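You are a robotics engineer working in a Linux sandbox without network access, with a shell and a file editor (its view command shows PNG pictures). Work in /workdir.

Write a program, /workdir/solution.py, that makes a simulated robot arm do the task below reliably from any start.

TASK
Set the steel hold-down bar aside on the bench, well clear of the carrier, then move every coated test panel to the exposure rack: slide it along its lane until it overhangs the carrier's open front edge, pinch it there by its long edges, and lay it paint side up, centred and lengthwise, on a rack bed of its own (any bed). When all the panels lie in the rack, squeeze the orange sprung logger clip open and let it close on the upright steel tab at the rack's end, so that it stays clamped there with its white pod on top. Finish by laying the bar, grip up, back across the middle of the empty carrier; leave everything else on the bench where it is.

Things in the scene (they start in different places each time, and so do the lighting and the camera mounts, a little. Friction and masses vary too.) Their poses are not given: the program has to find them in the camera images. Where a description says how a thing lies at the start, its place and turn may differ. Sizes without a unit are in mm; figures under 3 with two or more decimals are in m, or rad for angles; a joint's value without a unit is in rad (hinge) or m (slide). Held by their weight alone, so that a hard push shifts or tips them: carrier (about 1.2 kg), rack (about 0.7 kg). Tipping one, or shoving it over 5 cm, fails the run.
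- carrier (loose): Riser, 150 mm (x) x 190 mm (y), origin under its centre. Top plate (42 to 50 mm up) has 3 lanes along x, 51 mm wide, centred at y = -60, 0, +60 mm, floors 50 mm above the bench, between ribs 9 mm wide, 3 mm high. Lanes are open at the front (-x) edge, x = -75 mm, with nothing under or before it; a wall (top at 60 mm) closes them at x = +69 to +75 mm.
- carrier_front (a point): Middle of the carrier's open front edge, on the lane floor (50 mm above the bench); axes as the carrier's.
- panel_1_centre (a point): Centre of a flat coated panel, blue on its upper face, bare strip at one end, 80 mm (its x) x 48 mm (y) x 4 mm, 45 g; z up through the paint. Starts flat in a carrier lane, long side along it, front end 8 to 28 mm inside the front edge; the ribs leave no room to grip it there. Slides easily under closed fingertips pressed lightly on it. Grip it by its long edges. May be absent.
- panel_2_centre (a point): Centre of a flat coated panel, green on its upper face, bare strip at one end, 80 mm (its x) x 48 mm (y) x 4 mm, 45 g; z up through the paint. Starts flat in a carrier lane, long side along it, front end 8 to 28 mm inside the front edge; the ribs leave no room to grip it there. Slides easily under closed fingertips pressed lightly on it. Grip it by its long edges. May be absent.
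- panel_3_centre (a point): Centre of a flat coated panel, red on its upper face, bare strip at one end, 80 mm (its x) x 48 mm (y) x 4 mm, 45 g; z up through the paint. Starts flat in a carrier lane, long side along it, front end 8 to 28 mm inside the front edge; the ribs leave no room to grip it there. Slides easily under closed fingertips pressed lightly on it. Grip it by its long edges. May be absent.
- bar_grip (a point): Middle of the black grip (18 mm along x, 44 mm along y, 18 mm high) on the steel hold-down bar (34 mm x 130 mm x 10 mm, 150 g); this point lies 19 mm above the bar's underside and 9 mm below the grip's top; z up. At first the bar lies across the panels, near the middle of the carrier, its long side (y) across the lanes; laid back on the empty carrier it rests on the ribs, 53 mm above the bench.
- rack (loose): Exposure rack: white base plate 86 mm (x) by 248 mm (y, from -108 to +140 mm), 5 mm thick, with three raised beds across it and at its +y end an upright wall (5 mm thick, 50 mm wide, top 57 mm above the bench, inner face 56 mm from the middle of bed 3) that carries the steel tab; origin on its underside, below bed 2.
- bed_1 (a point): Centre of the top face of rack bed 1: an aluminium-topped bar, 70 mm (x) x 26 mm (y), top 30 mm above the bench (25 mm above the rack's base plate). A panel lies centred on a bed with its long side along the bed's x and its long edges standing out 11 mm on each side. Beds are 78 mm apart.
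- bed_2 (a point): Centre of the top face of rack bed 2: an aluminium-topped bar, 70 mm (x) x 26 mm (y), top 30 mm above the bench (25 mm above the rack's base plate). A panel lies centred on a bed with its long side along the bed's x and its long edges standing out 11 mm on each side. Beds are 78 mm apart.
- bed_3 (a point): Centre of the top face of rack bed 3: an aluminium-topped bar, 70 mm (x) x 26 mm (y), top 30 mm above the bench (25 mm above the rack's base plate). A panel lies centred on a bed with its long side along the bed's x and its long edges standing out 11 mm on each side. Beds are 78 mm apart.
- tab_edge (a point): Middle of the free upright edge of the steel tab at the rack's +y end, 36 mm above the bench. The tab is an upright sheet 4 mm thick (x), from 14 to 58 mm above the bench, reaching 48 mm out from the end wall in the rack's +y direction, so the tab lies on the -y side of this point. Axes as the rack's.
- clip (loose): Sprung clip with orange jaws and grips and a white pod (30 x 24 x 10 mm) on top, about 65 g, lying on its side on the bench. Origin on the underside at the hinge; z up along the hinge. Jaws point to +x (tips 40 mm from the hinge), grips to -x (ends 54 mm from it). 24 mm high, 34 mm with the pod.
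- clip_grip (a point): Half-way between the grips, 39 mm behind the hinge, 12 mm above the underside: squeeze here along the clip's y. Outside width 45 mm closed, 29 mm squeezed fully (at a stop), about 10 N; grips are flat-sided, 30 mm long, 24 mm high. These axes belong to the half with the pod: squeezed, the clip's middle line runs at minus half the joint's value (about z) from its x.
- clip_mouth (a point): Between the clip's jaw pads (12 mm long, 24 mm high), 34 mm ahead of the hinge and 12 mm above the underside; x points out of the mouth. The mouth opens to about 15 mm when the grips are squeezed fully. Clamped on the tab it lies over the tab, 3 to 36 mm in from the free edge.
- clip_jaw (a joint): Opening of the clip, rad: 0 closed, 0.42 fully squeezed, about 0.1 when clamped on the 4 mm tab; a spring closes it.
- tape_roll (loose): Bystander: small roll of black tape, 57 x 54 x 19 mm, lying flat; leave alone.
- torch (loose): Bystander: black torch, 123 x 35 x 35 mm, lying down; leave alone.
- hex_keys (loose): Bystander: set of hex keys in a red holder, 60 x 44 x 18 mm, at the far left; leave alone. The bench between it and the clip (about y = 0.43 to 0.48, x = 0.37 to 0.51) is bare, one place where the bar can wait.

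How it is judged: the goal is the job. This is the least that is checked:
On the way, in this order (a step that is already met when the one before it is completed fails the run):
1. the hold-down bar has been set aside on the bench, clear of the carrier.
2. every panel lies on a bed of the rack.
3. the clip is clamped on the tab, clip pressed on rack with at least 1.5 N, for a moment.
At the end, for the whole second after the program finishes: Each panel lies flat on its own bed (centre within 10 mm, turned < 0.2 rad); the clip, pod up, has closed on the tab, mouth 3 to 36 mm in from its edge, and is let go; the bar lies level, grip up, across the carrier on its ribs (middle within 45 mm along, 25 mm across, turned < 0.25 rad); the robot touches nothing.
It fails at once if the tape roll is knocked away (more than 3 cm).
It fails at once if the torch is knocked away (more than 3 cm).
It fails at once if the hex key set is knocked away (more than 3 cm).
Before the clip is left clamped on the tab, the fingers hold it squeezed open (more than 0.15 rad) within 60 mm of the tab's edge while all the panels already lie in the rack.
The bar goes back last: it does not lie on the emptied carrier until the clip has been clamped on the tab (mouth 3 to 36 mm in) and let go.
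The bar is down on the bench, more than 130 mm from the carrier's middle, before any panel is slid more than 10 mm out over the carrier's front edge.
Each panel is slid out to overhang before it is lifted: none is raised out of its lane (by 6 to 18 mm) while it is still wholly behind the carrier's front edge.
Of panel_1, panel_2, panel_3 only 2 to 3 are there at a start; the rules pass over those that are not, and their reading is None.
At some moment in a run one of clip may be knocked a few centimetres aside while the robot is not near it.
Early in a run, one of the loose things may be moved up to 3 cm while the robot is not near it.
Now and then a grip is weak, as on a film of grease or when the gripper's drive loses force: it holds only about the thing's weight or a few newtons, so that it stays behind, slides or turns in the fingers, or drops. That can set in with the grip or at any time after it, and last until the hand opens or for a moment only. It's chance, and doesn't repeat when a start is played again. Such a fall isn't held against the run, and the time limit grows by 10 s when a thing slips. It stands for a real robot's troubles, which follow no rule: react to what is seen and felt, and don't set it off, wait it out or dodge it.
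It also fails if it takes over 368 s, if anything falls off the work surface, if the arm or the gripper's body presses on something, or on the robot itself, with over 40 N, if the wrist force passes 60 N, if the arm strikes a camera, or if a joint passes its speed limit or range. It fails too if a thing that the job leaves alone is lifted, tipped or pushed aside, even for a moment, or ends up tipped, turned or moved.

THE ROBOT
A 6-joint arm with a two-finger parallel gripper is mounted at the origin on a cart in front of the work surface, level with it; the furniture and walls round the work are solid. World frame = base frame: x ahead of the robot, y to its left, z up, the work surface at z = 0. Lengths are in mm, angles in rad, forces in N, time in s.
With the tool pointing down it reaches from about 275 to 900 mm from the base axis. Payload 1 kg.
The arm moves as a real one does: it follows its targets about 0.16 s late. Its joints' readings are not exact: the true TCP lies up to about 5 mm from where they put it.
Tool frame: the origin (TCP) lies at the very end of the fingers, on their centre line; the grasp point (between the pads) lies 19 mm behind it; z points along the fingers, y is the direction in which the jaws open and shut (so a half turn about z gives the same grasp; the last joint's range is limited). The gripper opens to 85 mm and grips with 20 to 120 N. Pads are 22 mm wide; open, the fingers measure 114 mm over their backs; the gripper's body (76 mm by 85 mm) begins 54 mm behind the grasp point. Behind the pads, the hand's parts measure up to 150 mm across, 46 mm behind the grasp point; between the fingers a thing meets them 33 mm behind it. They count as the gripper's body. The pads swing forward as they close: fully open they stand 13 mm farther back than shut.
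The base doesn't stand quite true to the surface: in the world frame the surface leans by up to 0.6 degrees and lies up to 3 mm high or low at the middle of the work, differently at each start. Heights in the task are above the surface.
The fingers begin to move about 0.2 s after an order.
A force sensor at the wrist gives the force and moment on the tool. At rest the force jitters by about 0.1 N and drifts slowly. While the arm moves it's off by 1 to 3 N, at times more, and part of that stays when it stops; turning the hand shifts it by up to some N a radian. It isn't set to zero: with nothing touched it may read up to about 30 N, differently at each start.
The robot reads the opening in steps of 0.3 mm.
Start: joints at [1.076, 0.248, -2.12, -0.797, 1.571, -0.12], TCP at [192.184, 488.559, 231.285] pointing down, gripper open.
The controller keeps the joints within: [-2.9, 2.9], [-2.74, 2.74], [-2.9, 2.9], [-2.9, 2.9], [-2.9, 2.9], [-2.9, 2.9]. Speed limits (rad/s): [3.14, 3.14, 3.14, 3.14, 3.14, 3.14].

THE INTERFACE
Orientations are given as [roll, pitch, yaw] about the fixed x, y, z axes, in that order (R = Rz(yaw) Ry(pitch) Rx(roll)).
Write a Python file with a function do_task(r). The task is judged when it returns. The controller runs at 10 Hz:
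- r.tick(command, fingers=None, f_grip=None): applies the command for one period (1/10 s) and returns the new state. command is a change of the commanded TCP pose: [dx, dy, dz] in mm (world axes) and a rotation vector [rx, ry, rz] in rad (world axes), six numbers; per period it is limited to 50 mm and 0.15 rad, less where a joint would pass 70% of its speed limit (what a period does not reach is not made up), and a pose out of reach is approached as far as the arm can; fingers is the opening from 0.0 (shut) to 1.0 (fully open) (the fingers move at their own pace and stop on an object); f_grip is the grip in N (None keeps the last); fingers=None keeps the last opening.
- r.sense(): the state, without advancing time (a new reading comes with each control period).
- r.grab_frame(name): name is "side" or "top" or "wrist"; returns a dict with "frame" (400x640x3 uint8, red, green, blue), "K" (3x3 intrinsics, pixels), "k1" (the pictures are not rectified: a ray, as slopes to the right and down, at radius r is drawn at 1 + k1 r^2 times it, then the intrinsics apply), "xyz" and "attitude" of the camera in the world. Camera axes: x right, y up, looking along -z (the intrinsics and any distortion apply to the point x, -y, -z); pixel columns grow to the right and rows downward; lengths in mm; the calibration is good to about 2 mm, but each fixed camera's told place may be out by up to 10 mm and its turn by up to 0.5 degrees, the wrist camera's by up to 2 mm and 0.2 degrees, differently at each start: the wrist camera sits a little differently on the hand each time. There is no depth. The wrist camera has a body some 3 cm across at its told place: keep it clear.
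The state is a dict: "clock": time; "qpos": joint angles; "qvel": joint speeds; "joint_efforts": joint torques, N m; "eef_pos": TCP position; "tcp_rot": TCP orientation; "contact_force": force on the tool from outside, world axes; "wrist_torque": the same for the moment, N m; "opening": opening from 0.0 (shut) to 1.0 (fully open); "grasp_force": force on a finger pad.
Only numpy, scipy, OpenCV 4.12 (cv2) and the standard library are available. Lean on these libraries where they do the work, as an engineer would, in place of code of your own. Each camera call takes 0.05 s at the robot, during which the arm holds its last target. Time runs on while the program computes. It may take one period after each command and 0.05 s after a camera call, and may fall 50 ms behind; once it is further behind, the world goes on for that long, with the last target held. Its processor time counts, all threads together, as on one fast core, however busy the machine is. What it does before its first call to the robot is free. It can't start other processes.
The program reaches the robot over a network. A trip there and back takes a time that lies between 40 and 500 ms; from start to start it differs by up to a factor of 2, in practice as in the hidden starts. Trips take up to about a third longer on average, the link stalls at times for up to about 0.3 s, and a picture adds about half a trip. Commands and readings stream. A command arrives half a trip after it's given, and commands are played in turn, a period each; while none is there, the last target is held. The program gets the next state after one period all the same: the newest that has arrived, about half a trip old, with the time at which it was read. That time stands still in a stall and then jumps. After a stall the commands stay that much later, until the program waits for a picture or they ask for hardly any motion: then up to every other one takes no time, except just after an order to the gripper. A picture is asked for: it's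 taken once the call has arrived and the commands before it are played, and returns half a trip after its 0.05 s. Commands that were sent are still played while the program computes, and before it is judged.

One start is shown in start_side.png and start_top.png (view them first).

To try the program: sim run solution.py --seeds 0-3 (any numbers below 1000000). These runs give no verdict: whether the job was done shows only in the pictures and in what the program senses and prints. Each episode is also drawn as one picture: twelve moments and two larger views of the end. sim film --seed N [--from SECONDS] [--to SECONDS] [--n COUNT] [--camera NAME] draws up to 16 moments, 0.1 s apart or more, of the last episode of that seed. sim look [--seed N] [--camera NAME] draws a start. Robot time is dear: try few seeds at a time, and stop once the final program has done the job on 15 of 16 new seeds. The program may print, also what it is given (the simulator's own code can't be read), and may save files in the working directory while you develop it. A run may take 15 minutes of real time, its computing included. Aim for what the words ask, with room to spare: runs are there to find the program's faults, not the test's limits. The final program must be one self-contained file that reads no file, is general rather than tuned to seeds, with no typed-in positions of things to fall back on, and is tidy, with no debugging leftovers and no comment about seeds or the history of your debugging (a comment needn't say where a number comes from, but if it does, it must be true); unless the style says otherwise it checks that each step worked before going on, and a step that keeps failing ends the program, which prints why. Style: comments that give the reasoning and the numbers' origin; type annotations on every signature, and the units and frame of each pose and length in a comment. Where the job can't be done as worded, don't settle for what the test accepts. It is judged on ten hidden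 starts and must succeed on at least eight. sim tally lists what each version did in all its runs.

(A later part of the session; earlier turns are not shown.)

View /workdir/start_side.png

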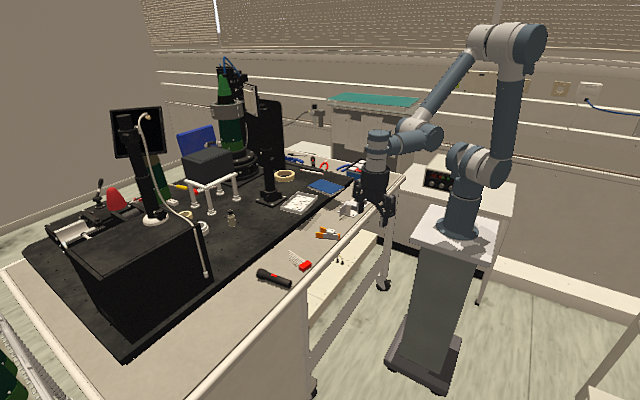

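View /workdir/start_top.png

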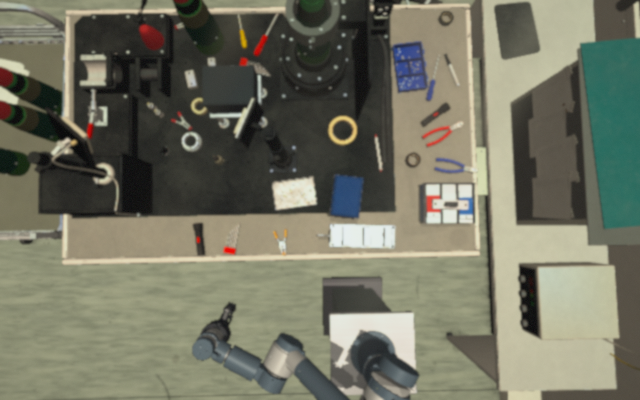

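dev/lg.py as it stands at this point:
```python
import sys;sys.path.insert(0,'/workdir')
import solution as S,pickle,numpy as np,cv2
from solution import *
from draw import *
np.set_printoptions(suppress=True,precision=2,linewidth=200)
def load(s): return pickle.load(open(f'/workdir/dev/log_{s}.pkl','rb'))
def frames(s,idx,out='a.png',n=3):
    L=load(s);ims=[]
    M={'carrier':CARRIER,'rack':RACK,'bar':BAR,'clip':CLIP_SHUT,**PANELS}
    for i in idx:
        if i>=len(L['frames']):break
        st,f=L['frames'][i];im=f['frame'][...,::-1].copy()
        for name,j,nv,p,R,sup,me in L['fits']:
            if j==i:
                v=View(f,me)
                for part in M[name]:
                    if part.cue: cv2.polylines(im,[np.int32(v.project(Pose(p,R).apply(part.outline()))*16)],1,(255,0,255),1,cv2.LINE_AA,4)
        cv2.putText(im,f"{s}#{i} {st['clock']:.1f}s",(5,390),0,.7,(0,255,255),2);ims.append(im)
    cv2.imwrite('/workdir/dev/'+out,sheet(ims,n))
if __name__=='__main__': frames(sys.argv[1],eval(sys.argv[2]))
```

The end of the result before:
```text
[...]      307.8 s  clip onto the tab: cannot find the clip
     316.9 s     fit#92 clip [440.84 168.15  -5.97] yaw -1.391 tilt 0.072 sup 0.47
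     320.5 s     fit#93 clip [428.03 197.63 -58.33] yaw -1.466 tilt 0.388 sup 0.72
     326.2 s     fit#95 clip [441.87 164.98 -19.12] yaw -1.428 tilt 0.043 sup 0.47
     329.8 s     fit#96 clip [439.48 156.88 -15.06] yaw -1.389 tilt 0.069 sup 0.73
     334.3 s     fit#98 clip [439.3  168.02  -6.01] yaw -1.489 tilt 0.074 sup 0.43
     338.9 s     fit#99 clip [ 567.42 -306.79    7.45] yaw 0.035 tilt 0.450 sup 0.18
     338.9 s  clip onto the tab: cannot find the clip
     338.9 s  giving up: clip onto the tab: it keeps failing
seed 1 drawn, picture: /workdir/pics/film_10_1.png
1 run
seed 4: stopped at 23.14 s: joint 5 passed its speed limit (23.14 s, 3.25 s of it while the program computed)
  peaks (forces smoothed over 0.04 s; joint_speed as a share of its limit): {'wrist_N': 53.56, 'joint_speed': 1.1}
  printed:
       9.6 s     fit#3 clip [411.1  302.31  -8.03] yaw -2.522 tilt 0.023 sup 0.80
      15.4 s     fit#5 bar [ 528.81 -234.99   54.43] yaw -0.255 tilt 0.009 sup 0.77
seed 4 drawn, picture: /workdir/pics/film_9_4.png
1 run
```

```bash
cd /workdir; sim film --seed 4 --from 21.6 --to 23.2 --n 12 --camera side; sim film --seed 4 --from 21.6 --to 23.2 --n 12 --camera wrist; sim film --seed 1 --from 165 --to 188 --n 16 --camera wrist; ls -la dev/*.pkl
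```

```text
picture: /workdir/pics/part_0_4.png
picture: /workdir/pics/part_1_4.png
picture: /workdir/pics/part_2_1.png
-rw-r--r-- 1 agent agent 67108864 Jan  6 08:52 dev/log_1.pkl
-rw-r--r-- 1 agent agent  2305648 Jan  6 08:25 dev/p0.pkl
-rw-r--r-- 1 agent agent  7831443 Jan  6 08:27 dev/p1_47337.pkl
-rw-r--r-- 1 agent agent  7831443 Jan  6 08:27 dev/p1_49776.pkl
-rw-r--r-- 1 agent agent  7688135 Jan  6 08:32 dev/q23.pkl
-rw-r--r-- 1 agent agent  7688135 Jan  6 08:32 dev/q26.pkl
-rw-r--r-- 1 agent agent  7688135 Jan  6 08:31 dev/q8.pkl
```

View /workdir/pics/part_0_4.png

View /workdir/pics/part_1_4.png

View /workdir/pics/part_2_1.png

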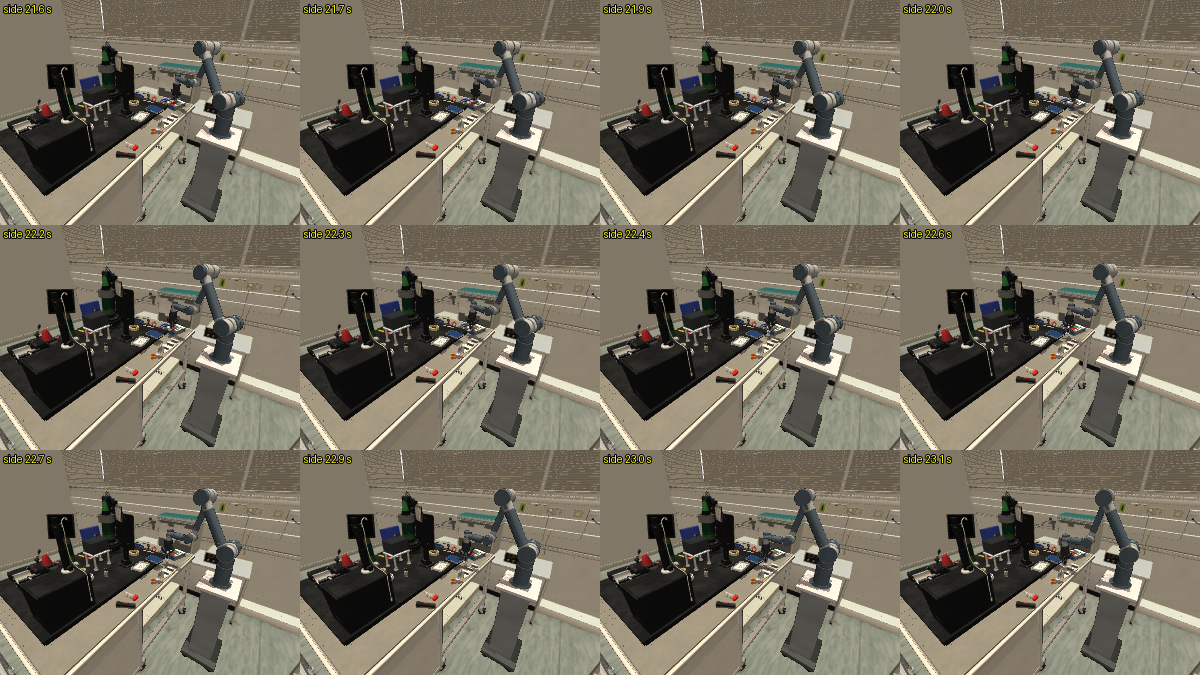

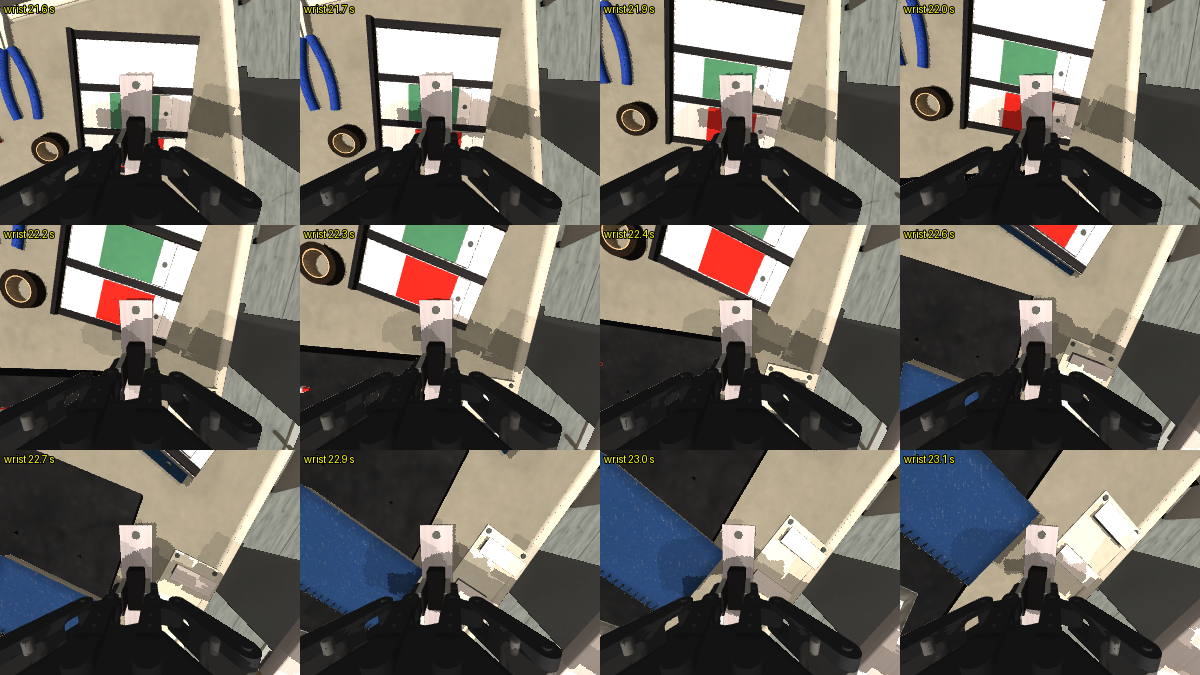

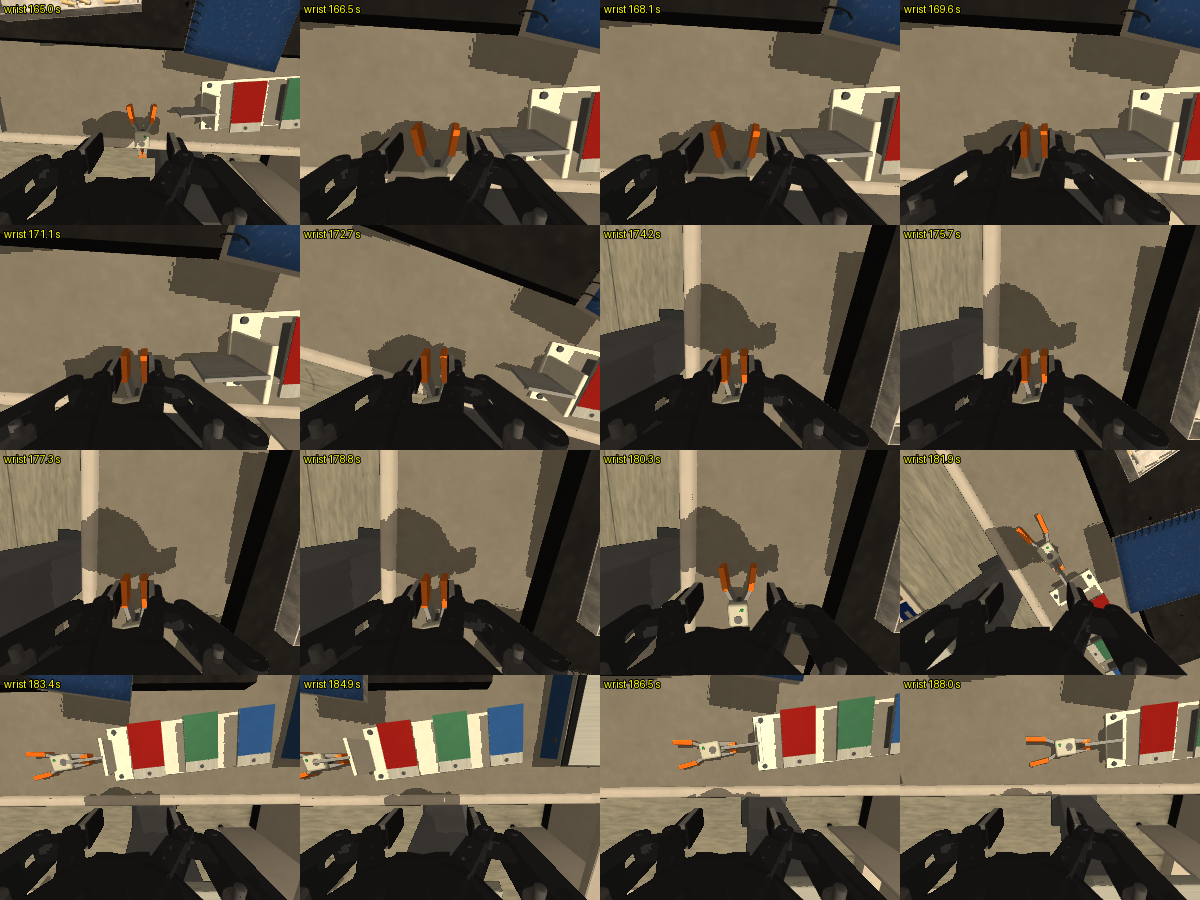

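```bash
cd /workdir; sim film --seed 1 --from 178.6 --to 180.6 --n 16 --camera wrist; cd dev; python3 -c "
from lg import *
top,out,log=pickle.load(open('p1_47337.pkl','rb'))
q=pickle.load(open('q23.pkl','rb'))
ims=[cv2.resize(q[i][1]['frame'][:200,:,::-1],None,fx=3,fy=3,interpolation=cv2.INTER_CUBIC) for i in (1,4,5)]
cv2.imwrite('a.png',np.uint8((np.vstack(ims)/255)**.6*255))
"
```

View /workdir/pics/part_3_1.png

View /workdir/dev/a.png

```text
picture: /workdir/pics/part_3_1.png
```

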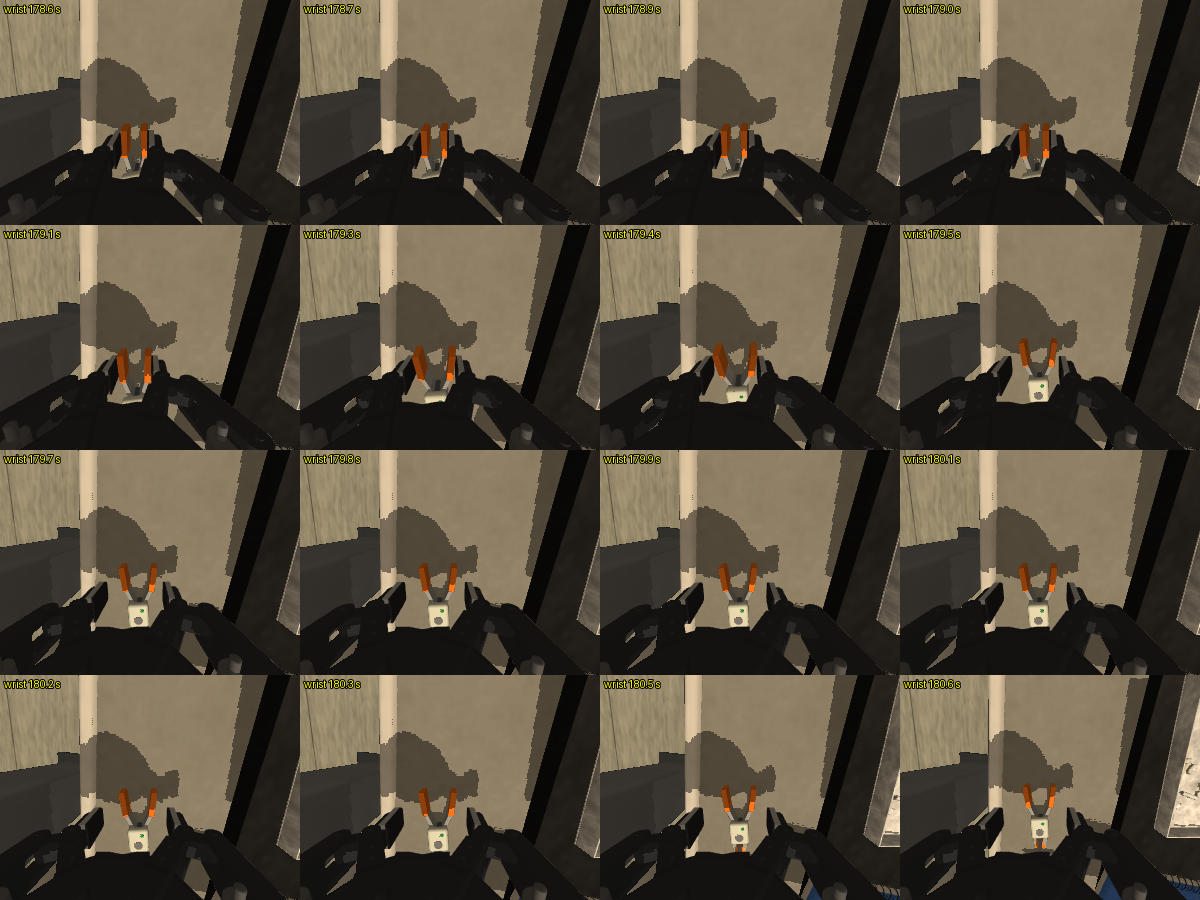

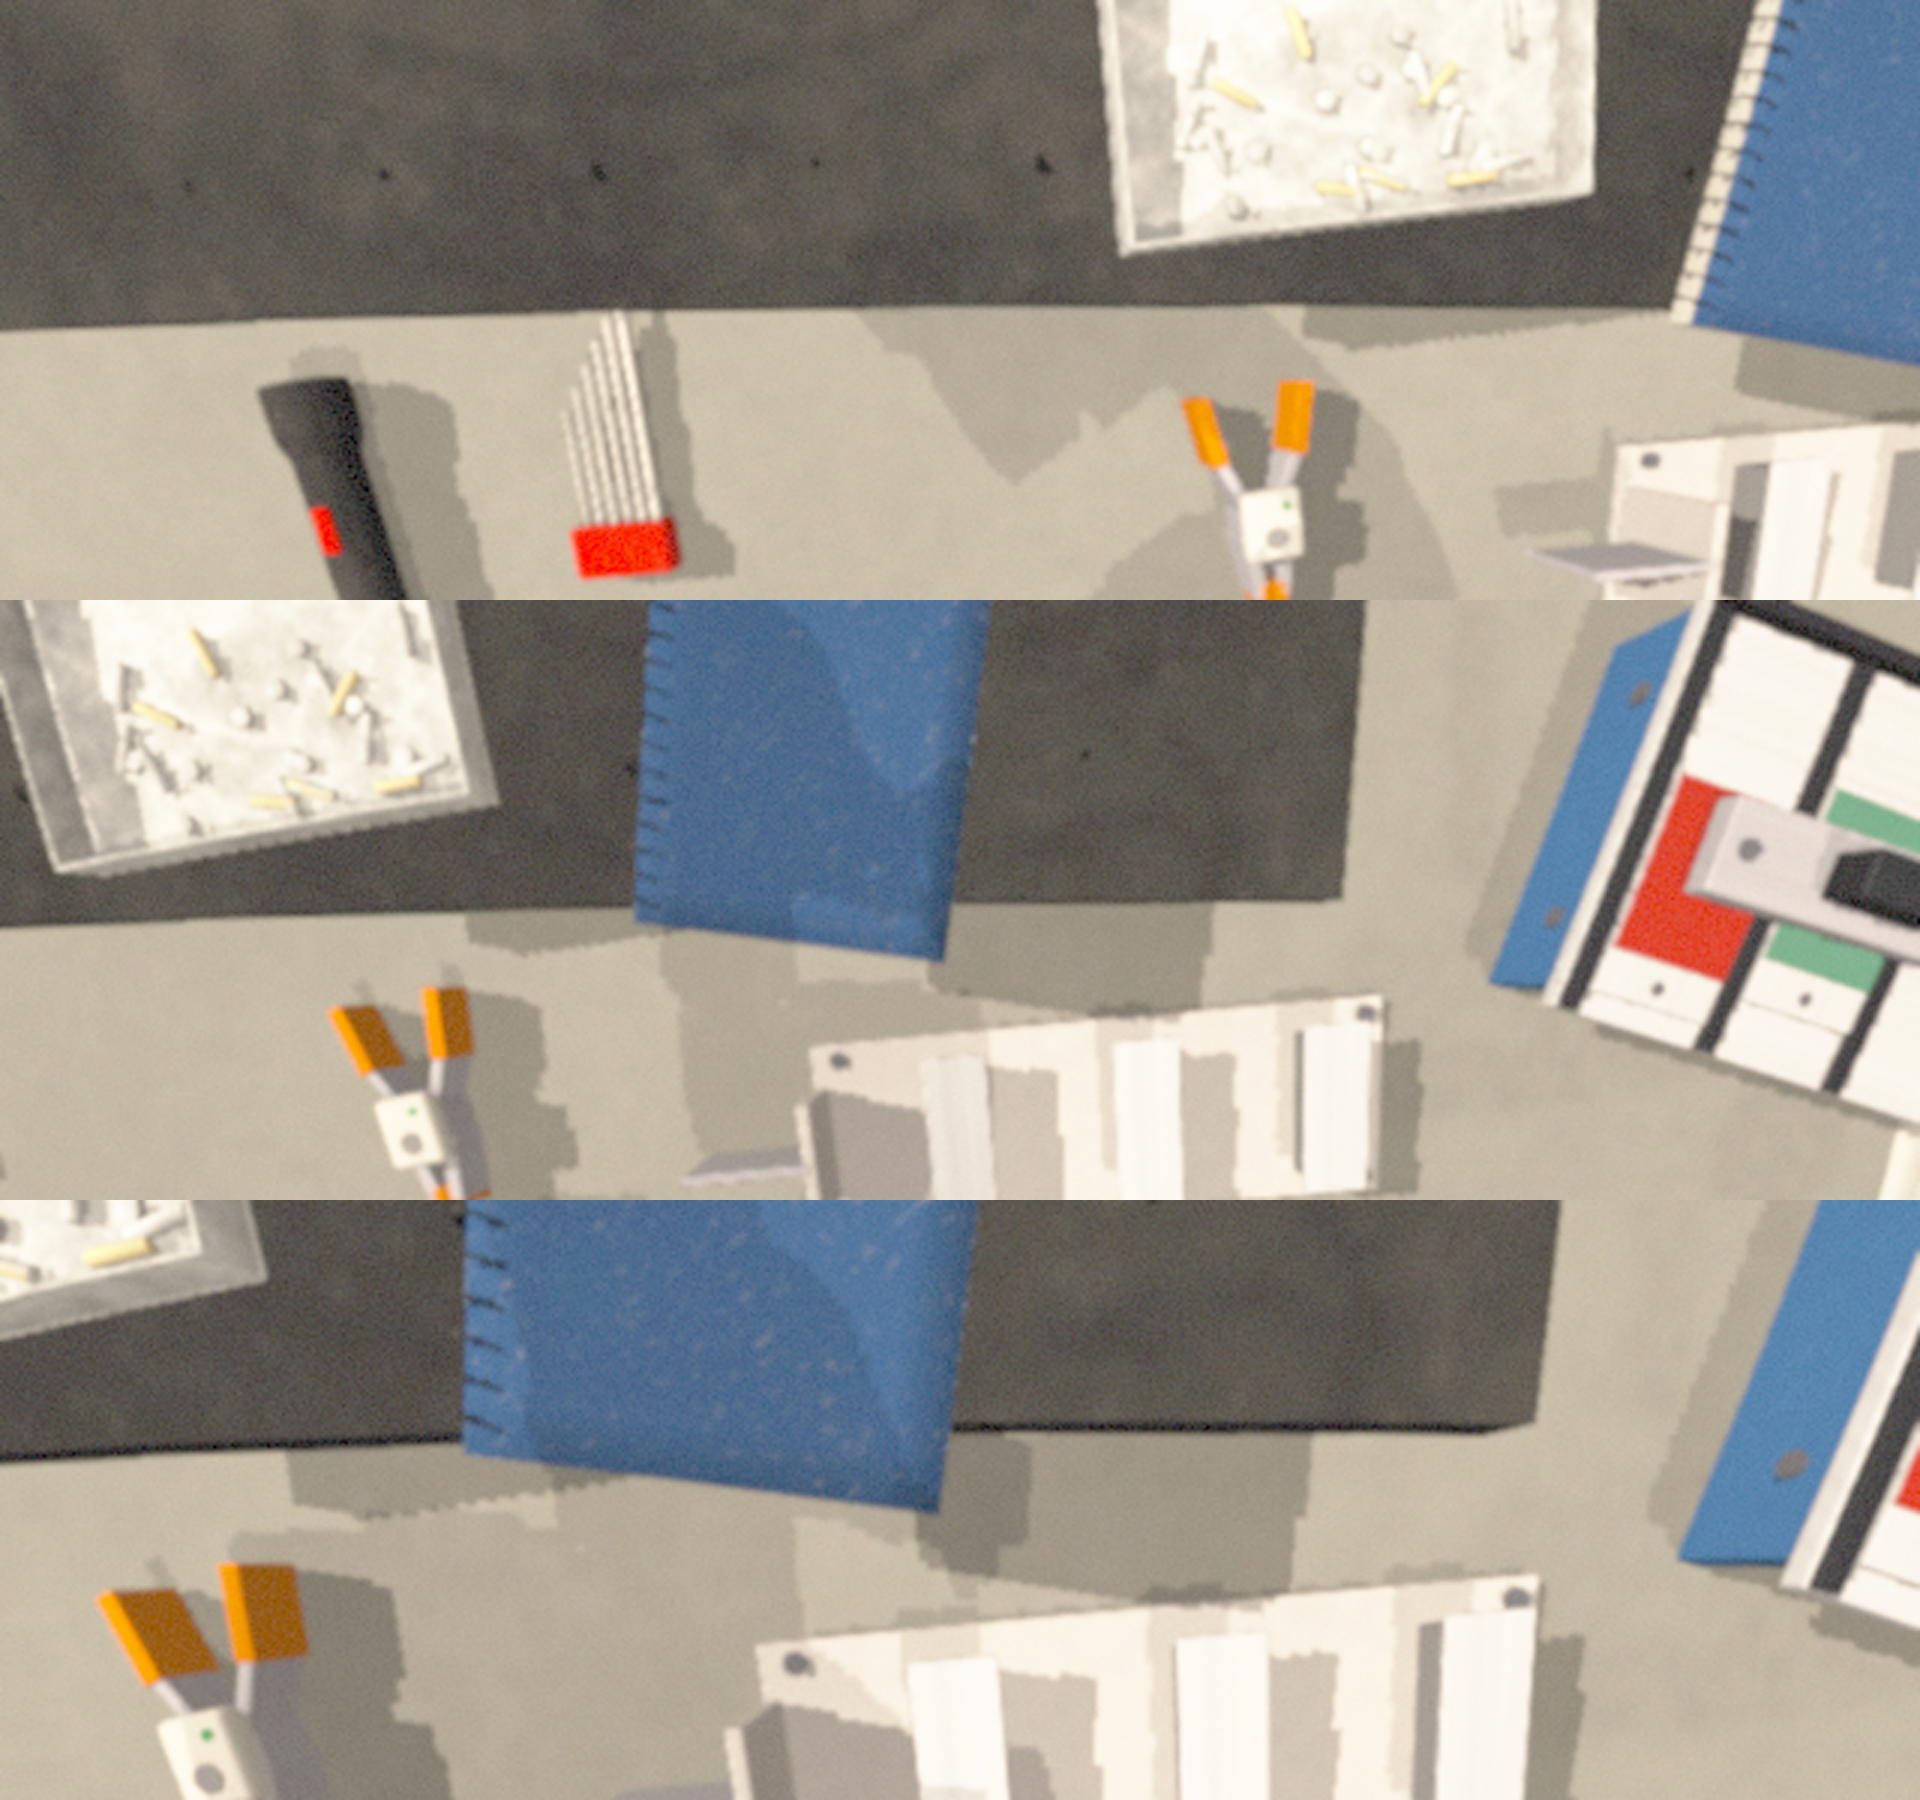

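```bash
cd /workdir/dev; python3 -c "
from lg import *
q=pickle.load(open('q23.pkl','rb'));V=[View(q[i][1]) for i in (4,5)]
for n,a,b in [('book r',(943,960),(938,1510)),('book l',(636,920),(465,1452)),('tray top',(468,795),(200,1252)),('tray bot',(497,803),(265,1280)),('table',(1340,898),(1535,1420)),('screw',(840,1060),(797,1663))]:
    px=[(np.array(a)-[0,600])/3-.33,(np.array(b)-[0,1200])/3-.33]
    r=least_squares(lambda P:np.concatenate([v.project(P)-p for v,p in zip(V,px)]),[500,100,30]);print(n,r.x,r.fun)
V=[View(q[i][1]) for i in (1,4)]
px=[np.array([1125,252])/3-.33,np.array([58,270])/3-.33]
r=least_squares(lambda P:np.concatenate([v.project(P)-p for v,p in zip(V,px)]),[500,100,30]);print('tray l',r.x,r.fun)
"
```

```text
book r [509.52  49.65  81.69] [ 0.07 -0.01 -0.05  0.  ]
book l [522.36 151.58  85.57] [-0.2   0.47  0.13 -0.3 ]
tray top [561.56 199.8   91.6 ] [ 0.15 -0.28 -0.1   0.18]
tray bot [561.89 200.61  72.71] [-0.18  0.32  0.12 -0.22]
table [530.84 -86.23  75.08] [-0. -0.  0.  0.]
screw [469.04  94.19  16.39] [ 0.01  0.12 -0.   -0.09]
tray l [543.44 350.67  86.49] [-0.    0.19 -0.01 -0.2 ]
```

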